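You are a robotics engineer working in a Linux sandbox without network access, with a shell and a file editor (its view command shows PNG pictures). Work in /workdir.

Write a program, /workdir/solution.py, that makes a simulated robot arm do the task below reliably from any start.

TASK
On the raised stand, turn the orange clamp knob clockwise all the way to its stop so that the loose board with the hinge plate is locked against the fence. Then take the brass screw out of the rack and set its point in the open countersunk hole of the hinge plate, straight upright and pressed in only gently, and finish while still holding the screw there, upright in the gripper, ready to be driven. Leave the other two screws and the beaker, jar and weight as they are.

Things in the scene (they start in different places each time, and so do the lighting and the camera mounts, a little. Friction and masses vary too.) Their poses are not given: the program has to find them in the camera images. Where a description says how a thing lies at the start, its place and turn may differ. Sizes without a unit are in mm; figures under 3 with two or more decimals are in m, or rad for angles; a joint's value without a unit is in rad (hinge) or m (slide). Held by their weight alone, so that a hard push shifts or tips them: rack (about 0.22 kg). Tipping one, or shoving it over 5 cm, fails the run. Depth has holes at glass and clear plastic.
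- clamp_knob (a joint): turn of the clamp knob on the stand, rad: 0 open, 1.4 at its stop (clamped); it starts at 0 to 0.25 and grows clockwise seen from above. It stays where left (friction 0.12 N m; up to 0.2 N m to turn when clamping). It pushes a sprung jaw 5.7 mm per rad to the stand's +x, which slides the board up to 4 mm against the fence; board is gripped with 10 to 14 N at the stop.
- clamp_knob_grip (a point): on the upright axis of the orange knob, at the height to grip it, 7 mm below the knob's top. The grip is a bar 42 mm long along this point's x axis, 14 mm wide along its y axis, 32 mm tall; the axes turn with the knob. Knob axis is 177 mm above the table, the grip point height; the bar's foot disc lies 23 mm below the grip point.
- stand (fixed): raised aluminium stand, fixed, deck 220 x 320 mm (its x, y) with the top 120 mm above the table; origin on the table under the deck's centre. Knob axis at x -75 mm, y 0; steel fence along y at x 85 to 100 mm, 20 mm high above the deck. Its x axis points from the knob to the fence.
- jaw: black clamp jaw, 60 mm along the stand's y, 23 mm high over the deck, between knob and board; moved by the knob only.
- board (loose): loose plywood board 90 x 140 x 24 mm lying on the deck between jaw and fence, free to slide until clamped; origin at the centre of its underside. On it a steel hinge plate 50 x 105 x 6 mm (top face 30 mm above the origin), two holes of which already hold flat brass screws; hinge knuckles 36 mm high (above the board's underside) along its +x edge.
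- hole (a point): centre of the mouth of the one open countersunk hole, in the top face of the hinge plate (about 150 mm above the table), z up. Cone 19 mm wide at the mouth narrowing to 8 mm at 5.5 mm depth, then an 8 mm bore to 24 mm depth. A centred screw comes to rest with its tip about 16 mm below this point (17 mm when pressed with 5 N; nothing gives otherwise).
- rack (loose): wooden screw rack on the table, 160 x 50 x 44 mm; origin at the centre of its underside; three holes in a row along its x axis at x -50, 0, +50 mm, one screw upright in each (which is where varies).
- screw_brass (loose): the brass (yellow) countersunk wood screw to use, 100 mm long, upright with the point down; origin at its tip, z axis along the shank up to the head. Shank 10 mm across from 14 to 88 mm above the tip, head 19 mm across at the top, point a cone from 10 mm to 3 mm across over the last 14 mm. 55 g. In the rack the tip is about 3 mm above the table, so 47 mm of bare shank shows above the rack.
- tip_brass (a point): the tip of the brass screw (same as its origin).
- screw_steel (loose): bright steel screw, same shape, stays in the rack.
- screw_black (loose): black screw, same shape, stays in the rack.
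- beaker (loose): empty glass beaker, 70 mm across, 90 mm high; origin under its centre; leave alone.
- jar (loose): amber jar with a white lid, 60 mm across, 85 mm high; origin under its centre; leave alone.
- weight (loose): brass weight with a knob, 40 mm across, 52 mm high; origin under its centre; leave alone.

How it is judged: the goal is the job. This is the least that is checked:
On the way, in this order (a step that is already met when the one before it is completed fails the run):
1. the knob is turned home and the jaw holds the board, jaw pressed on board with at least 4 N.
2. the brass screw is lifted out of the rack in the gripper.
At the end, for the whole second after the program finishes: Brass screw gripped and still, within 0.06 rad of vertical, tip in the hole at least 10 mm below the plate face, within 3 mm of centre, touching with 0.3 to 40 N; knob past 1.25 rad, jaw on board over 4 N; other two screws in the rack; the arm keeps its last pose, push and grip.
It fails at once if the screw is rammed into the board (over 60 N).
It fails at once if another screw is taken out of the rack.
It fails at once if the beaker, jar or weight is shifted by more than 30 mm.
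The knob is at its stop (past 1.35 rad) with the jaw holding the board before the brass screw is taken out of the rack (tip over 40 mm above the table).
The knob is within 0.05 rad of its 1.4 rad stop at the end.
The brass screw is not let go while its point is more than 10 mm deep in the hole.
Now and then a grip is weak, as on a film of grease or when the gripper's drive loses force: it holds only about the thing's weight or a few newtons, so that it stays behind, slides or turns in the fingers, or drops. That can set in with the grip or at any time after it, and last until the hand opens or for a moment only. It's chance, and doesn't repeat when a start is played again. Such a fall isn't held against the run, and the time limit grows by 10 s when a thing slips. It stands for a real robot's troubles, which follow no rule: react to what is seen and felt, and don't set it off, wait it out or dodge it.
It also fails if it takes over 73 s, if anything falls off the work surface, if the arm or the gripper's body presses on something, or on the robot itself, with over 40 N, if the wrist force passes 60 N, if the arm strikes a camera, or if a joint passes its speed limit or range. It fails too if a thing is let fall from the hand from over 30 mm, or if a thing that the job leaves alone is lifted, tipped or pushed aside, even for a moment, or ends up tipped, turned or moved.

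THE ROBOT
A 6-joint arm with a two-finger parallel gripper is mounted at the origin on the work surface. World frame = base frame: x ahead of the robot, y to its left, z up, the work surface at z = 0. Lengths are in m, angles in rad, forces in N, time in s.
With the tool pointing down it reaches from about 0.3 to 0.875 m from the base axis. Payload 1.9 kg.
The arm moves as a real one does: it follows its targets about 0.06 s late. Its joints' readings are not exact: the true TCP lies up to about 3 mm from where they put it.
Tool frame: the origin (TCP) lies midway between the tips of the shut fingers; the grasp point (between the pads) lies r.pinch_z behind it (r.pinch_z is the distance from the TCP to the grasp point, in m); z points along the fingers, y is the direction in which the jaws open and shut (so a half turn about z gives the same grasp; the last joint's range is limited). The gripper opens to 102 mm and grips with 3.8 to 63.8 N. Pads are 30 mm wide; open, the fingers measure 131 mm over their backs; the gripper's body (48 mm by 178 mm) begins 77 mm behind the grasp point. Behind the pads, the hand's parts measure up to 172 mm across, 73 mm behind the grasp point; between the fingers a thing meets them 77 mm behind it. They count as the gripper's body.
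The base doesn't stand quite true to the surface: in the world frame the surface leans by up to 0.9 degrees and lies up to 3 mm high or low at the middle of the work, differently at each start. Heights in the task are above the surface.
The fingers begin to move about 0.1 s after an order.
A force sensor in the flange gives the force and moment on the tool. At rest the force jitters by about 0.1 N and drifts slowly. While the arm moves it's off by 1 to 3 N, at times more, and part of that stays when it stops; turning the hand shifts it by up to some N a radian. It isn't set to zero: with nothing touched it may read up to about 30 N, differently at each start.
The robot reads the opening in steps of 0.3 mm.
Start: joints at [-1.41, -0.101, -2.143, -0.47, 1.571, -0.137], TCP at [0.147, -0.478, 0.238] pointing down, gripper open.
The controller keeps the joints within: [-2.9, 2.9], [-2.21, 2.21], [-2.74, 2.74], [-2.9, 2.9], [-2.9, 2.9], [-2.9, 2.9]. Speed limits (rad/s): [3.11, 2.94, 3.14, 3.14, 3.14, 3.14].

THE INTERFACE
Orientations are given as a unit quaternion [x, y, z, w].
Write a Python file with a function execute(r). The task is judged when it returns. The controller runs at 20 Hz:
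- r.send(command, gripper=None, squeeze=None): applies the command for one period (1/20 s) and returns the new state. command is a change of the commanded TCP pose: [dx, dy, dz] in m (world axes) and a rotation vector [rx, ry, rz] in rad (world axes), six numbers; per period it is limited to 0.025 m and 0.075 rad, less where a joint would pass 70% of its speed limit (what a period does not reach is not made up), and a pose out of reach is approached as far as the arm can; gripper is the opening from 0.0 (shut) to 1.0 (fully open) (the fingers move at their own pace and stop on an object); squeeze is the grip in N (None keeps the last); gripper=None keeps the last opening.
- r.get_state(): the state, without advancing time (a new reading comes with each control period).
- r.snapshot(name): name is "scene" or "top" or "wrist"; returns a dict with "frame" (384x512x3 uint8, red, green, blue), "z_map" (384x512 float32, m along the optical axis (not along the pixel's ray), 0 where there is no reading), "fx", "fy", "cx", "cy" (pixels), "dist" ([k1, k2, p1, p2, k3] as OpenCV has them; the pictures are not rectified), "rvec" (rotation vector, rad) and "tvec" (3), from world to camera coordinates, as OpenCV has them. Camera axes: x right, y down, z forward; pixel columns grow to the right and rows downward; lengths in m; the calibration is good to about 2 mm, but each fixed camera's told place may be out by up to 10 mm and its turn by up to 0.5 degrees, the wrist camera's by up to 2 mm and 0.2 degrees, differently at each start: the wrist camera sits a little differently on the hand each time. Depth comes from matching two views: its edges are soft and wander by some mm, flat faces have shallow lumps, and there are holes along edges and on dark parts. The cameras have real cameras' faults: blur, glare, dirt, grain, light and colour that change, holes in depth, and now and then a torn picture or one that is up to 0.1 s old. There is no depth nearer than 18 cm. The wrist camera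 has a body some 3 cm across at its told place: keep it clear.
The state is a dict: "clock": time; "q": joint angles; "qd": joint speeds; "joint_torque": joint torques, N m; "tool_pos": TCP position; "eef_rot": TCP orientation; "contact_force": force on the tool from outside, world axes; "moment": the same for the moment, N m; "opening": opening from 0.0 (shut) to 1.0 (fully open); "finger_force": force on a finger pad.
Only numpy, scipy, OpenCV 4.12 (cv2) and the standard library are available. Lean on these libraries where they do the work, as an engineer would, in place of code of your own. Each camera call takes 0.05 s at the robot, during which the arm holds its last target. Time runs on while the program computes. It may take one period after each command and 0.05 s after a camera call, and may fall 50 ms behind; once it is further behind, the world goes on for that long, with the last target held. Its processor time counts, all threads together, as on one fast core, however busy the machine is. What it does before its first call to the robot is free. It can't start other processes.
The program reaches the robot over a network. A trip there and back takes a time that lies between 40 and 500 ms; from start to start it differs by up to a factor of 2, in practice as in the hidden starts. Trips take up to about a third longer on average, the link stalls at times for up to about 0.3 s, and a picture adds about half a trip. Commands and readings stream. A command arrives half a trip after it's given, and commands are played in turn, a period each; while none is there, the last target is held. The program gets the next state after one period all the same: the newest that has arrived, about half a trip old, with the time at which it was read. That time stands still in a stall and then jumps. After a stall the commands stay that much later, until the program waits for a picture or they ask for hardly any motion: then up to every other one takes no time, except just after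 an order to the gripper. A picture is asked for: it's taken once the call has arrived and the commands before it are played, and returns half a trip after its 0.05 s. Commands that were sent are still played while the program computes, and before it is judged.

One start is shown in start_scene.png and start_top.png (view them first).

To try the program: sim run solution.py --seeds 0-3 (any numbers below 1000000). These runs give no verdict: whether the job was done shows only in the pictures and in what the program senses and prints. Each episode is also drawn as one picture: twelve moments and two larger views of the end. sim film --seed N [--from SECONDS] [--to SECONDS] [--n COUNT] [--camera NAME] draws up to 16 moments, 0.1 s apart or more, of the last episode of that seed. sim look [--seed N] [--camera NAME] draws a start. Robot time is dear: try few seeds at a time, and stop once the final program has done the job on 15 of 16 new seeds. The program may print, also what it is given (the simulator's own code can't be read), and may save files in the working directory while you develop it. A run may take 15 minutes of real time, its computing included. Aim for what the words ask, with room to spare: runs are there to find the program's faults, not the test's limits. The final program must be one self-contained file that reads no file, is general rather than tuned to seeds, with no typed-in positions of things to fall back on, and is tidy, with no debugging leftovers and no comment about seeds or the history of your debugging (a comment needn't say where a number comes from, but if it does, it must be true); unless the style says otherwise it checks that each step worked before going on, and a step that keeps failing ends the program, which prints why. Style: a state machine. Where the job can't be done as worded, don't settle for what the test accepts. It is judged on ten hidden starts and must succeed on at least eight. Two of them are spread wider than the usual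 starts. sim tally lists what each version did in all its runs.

View /workdir/start_scene.png

View /workdir/start_top.png

```bash
cd /workdir; ls -la; sim --help; sim run --help; sim look --help; sim film --help; nproc; python3 -c "import cv2,scipy,sys;print(cv2.__version__,scipy.__version__,sys.version)"; python3 -c "import matplotlib"
```

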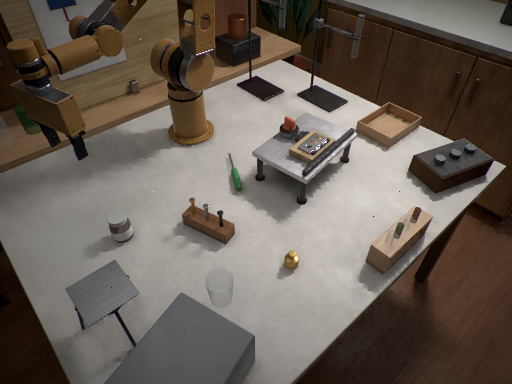

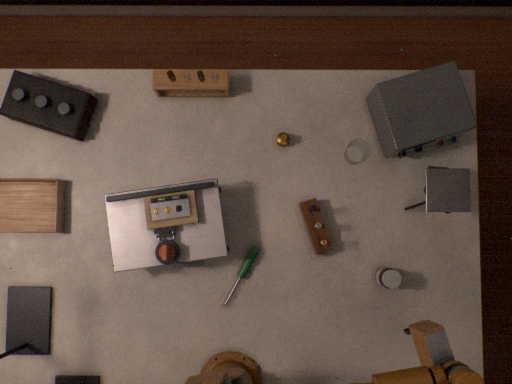

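```text
total 584
drwxr-xr-x  3 agent agent   4096 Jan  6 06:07 .
drwxr-xr-x 23 root  root    4096 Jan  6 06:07 ..
drwxr-xr-x  2 agent agent   4096 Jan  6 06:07 pics
-rw-r--r--  1 agent agent 275512 Jan  1  1970 start_scene.png
-rw-r--r--  1 agent agent 306874 Jan  1  1970 start_top.png
usage: sim [-h] {run,look,film,tally} ...

positional arguments:
  {run,look,film,tally}

options:
  -h, --help            show this help message and exit
usage: sim run [-h] [--seeds SEEDS] [--film] program

positional arguments:
  program

options:
  -h, --help     show this help message and exit
  --seeds SEEDS
  --film
usage: sim look [-h] [--seed SEED] [--camera CAMERA]

options:
  -h, --help       show this help message and exit
  --seed SEED
  --camera CAMERA
usage: sim film [-h] [--seed SEED] [--from START] [--to STOP] [--n N]
                [--camera CAMERA]

options:
  -h, --help       show this help message and exit
  --seed SEED
  --from START
  --to STOP
  --n N
  --camera CAMERA
4
4.12.0 1.16.1 3.13.15 (main, Aug  5 2026, 12:25:43) [GCC 15.3.0]
Traceback (most recent call last):
  File "<string>", line 1, in <module>
    import matplotlib
ModuleNotFoundError: No module named 'matplotlib'
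```

```bash
cd /workdir; for s in 1 2 3 4 5 6; do sim look --seed $s --camera top; done; sim look --seed 1; sim look --seed 1 --camera wrist; ls pics; sim tally
```

```text
picture: /workdir/pics/look_1.png
picture: /workdir/pics/look_2.png
picture: /workdir/pics/look_3.png
picture: /workdir/pics/look_4.png
picture: /workdir/pics/look_5.png
picture: /workdir/pics/look_6.png
picture: /workdir/pics/look_7.png
picture: /workdir/pics/look_8.png
look_1.png
look_2.png
look_3.png
look_4.png
look_5.png
look_6.png
look_7.png
look_8.png
no runs yet
```

```bash
cd /workdir; python3 -c "
import cv2,numpy as np
im=[cv2.imread(f'pics/look_{i}.png') for i in range(1,9)]
print([i.shape for i in im])
im=[cv2.resize(i,(512,384)) for i in im]+[np.zeros((384,512,3),np.uint8)]
cv2.imwrite('m.png',np.vstack([np.hstack(im[i:i+3]) for i in (0,3,6)]))"
```

View /workdir/m.png

```text
[(384, 512, 3), (384, 512, 3), (384, 512, 3), (384, 512, 3), (384, 512, 3), (384, 512, 3), (384, 512, 3), (384, 512, 3)]
```

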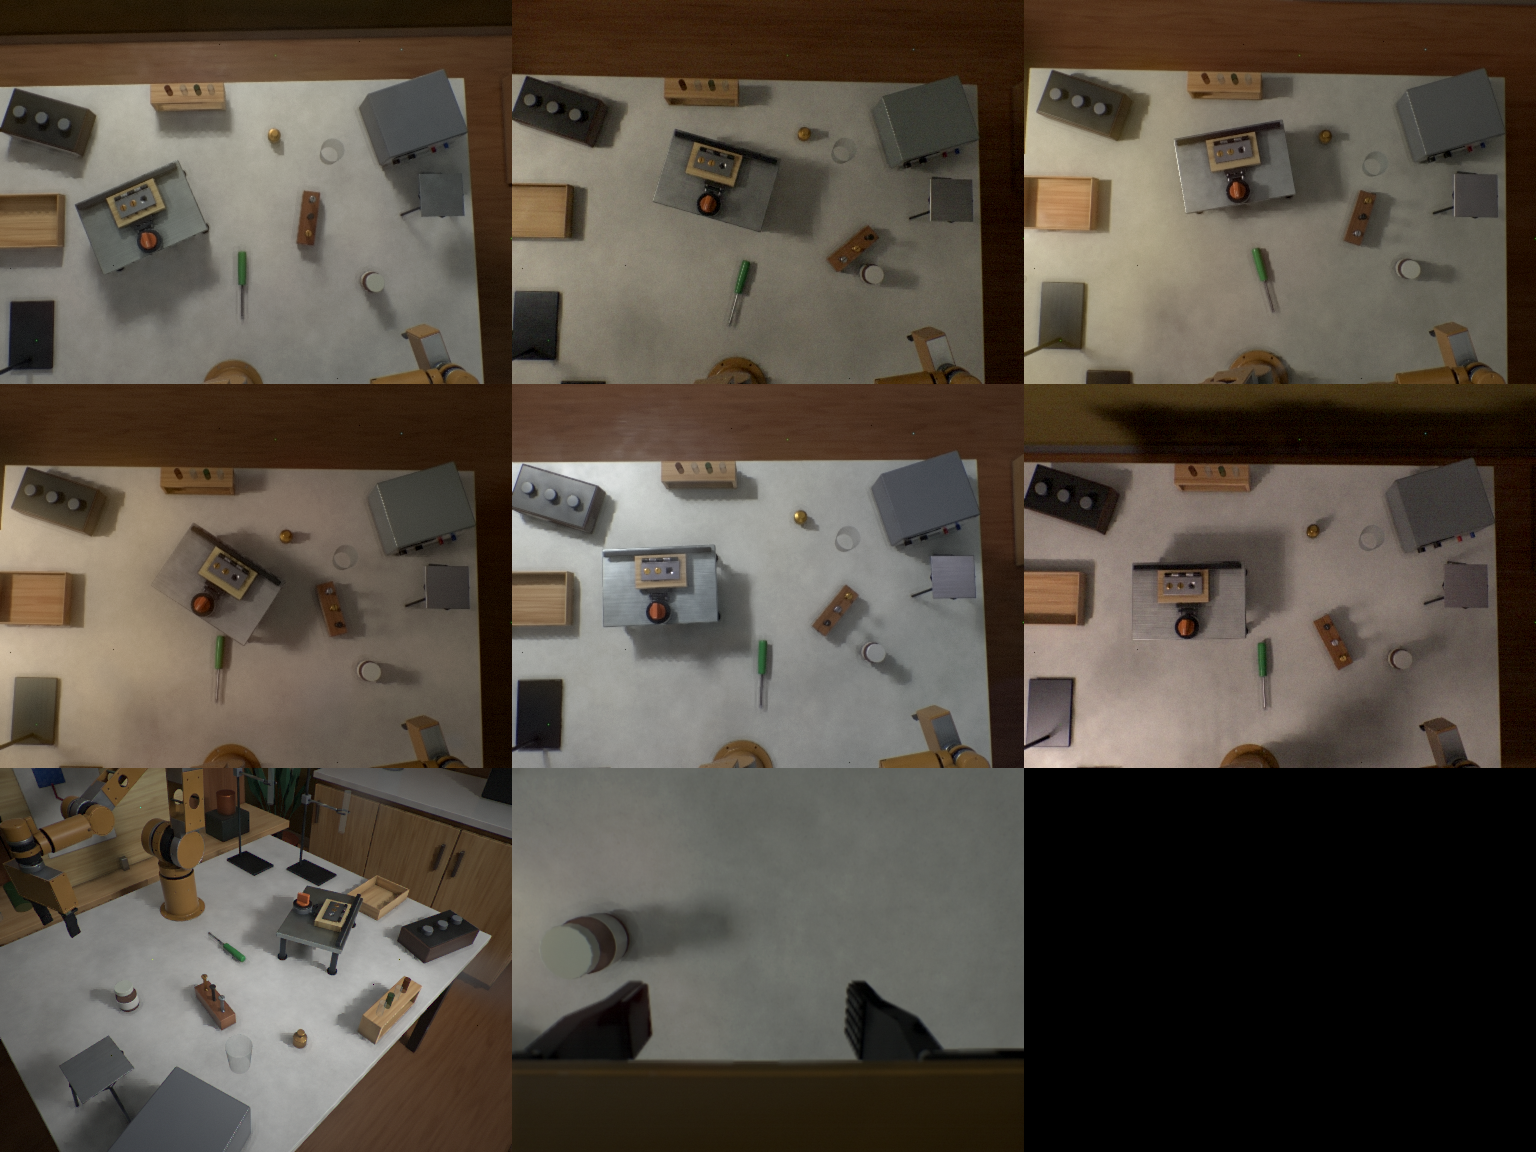

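```bash
cd /workdir; mkdir -p data; cat > probe0.py <<'E'
import numpy as np, pickle, time, os
from scipy.spatial.transform import Rotation as R
np.set_printoptions(precision=4,suppress=True)
def execute(r):
    s=r.get_state(); print(s, r.pinch_z, [a for a in dir(r) if not a.startswith('_')])
    d={}
    for n in ('top','scene','wrist'):
        c=r.snapshot(n); d[n]=c
        Rc=R.from_rotvec(np.ravel(c['rvec'])).as_matrix(); p=-Rc.T@np.ravel(c['tvec'])
        print(n,r.get_state()['clock'],{k:v for k,v in c.items() if k not in('frame','z_map')},p)
    Rt=R.from_quat(s['eef_rot']).as_matrix()
    print(Rt); print('cam in tool',Rt.T@(p-s['tool_pos']),'\n',Rt.T@Rc.T)
    pickle.dump(d,open('data/p0_%d.pkl'%(int(abs(d['top']['tvec'][0])*1e6)),'wb'))
    for i in range(25):
        s=r.send([0,0,0.01 if i<8 else 0,0,0,0],gripper=0.0); print(s['clock'],s['tool_pos'],s['opening'],s['finger_force'],s['contact_force'])
E
sim run probe0.py --seeds 0; ls data pics
```

```text
seed 0: ran (2.95 s)
  peaks (forces smoothed over 0.04 s; joint_speed as a share of its limit): {'wrist_N': 2.47, 'joint_speed': 0.2}
  printed:
    {'clock': 0.0, 'q': array([-1.41  , -0.1009, -2.1434, -0.4698,  1.5708, -0.137 ]), 'qd': array([ 0.0005, -0.0004, -0.0005, -0.0002, -0.0008, -0.0005]), 'joint_torque': array([ -0.0563, -15.3819,  19.3486,  -4.5251,  -0.0123,   0.0103]), 'tool_pos': array([ 0.1466, -0.4775,  0.2377]), 'eef_rot': array([ 0.8042, -0.5944, -0.0007, -0.0007]), 'contact_force': array([  5.9194,  11.2142, -18.7734]), 'moment': array([ 0.3736, -0.0264,  0.1026]), 'finger_force': 0.0, 'opening': 0.9989603766182817} 0.0115 ['Unreachable', 'get_state', 'pinch_z', 'send', 'snapshot']
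    top 0.0917 {'fx': 486.82666666666665, 'fy': 486.82666666666665, 'cx': 260.5133333333333, 'cy': 204.3, 'dist': array([-0.0007,  0.    ,  0.    ,  0.    ,  0.    ]), 'rvec': array([ 2.1606, -2.1834,  0.0907]), 'tvec': array([-0.094 ,  0.5568,  1.4334])} [ 0.4244 -0.1089  1.477 ]
    scene 0.2083 {'fx': 368.5973333333333, 'fy': 368.70933333333335, 'cx': 257.532, 'cy': 191.94266666666667, 'dist': array([0., 0., 0., 0., 0.]), 'rvec': array([ 2.1806,  0.9676, -0.3929]), 'tvec': array([-0.2957, -0.2284,  1.535 ])} [ 1.1193 -0.6307  0.9194]
    wrist 0.3583 {'fx': 349.09866666666665, 'fy': 350.1333333333333, 'cx': 255.5, 'cy': 191.5, 'dist': array([-0.0778,  0.055 ,  0.    ,  0.    ,  0.    ]), 'rvec': array([-0.4582,  3.0527,  0.3544]), 'tvec': array([-0.01  ,  0.455 ,  0.5274])} [ 0.156  -0.5418  0.4091]
    [[ 0.2934 -0.956  -0.0003]
     [-0.956  -0.2934  0.0019]
     [-0.0019 -0.0003 -1.    ]]
    cam in tool [ 0.0639  0.0099 -0.1716] 
     [[ 0.0002 -0.9738 -0.2273]
     [ 1.      0.0001  0.0005]
     [-0.0005 -0.2273  0.9738]]
    0.4083 [ 0.1466 -0.4775  0.2377] 0.9989603766182817 0.0 [  5.7398  11.0946 -18.7306]
    0.4583 [ 0.1465 -0.4767  0.2379] 0.9989603766182817 0.0 [  5.7597  10.6754 -20.5704]
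    0.5083 [ 0.1462 -0.4751  0.2424] 0.9964692036092585 0.0 [  5.2018  12.1089 -22.1418]
    0.5583 [ 0.1463 -0.4756  0.2529] 0.9192428403295411 0.0 [  5.09    12.5286 -21.2402]
    0.6083 [ 0.1465 -0.4769  0.2656] 0.7971753628874068 0.0 [  4.8665  11.4122 -18.7132]
    0.6583 [ 0.1467 -0.4776  0.2777] 0.6576696743821107 0.0 [  5.3232  11.7717 -18.5338]
    0.7083 [ 0.1467 -0.4778  0.2885] 0.5131816398587681 0.0 [  4.4244  10.8844 -18.5767]
    0.7583 [ 0.1467 -0.4777  0.2986] 0.3662024323264025 0.0 [  3.881   10.16   -18.3995]
    0.8083 [ 0.1467 -0.4776  0.3084] 0.22171439780306004 0.0 [  4.7321  10.9179 -19.5375]
    0.8583 [ 0.1468 -0.4784  0.3178] 0.08719105531581013 0.0 [  6.4403   9.9609 -17.1601]
    0.9083 [ 0.147  -0.4796  0.3223] 0.029894076108277757 0.0 [  5.8228  10.7635 -17.1739]
    0.9583 [ 0.1469 -0.479   0.3212] 0.009964692036092586 0.0 [  5.3124  11.0196 -18.6902]
    1.0083 [ 0.1467 -0.478   0.3189] 0.004982346018046293 0.0 [  6.3337  11.6741 -19.4629]
    1.0583 [ 0.1466 -0.4775  0.3174] 0.004982346018046293 0.0 [  5.7714  11.5877 -19.1404]
    1.1083 [ 0.1466 -0.4774  0.3169] 0.004982346018046293 0.0 [  5.9942  11.2605 -18.9842]
    1.1583 [ 0.1466 -0.4774  0.3168] 0.004982346018046293 0.0 [  5.9028  11.0117 -18.9055]
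    1.2 [ 0.1466 -0.4774  0.3168] 0.004982346018046293 0.0 [  6.0291  11.3396 -18.7859]
    1.2583 [ 0.1466 -0.4774  0.3168] 0.004982346018046293 0.0 [  5.9905  11.1975 -18.6989]
    1.3083 [ 0.1466 -0.4774  0.3168] 0.004982346018046293 0.0 [  5.8942  11.2788 -18.5083]
    1.3583 [ 0.1466 -0.4774  0.3168] 0.004982346018046293 0.0 [  5.8824  11.0999 -18.7248]
    1.4083 [ 0.1466 -0.4774  0.3168] 0.004982346018046293 0.0 [  6.1809  11.2621 -18.6452]
    1.45 [ 0.1466 -0.4774  0.3168] 0.004982346018046293 0.0 [  5.886   11.1865 -18.6183]
    1.5083 [ 0.1466 -0.4774  0.3168] 0.004982346018046293 0.0 [  6.0871  11.2525 -18.7476]
    1.5583 [ 0.1466 -0.4774  0.3168] 0.004982346018046293 0.0 [  5.8565  11.115  -18.8188]
    1.6083 [ 0.1466 -0.4774  0.3168] 0.004982346018046293 0.0 [  5.9898  11.2368 -18.6271]
seed 0 drawn, picture: /workdir/pics/film_1_0.png
1 run
data:
p0_94009.pkl

pics:
film_1_0.png
look_1.png
look_2.png
look_3.png
look_4.png
look_5.png
look_6.png
look_7.png
look_8.png
```

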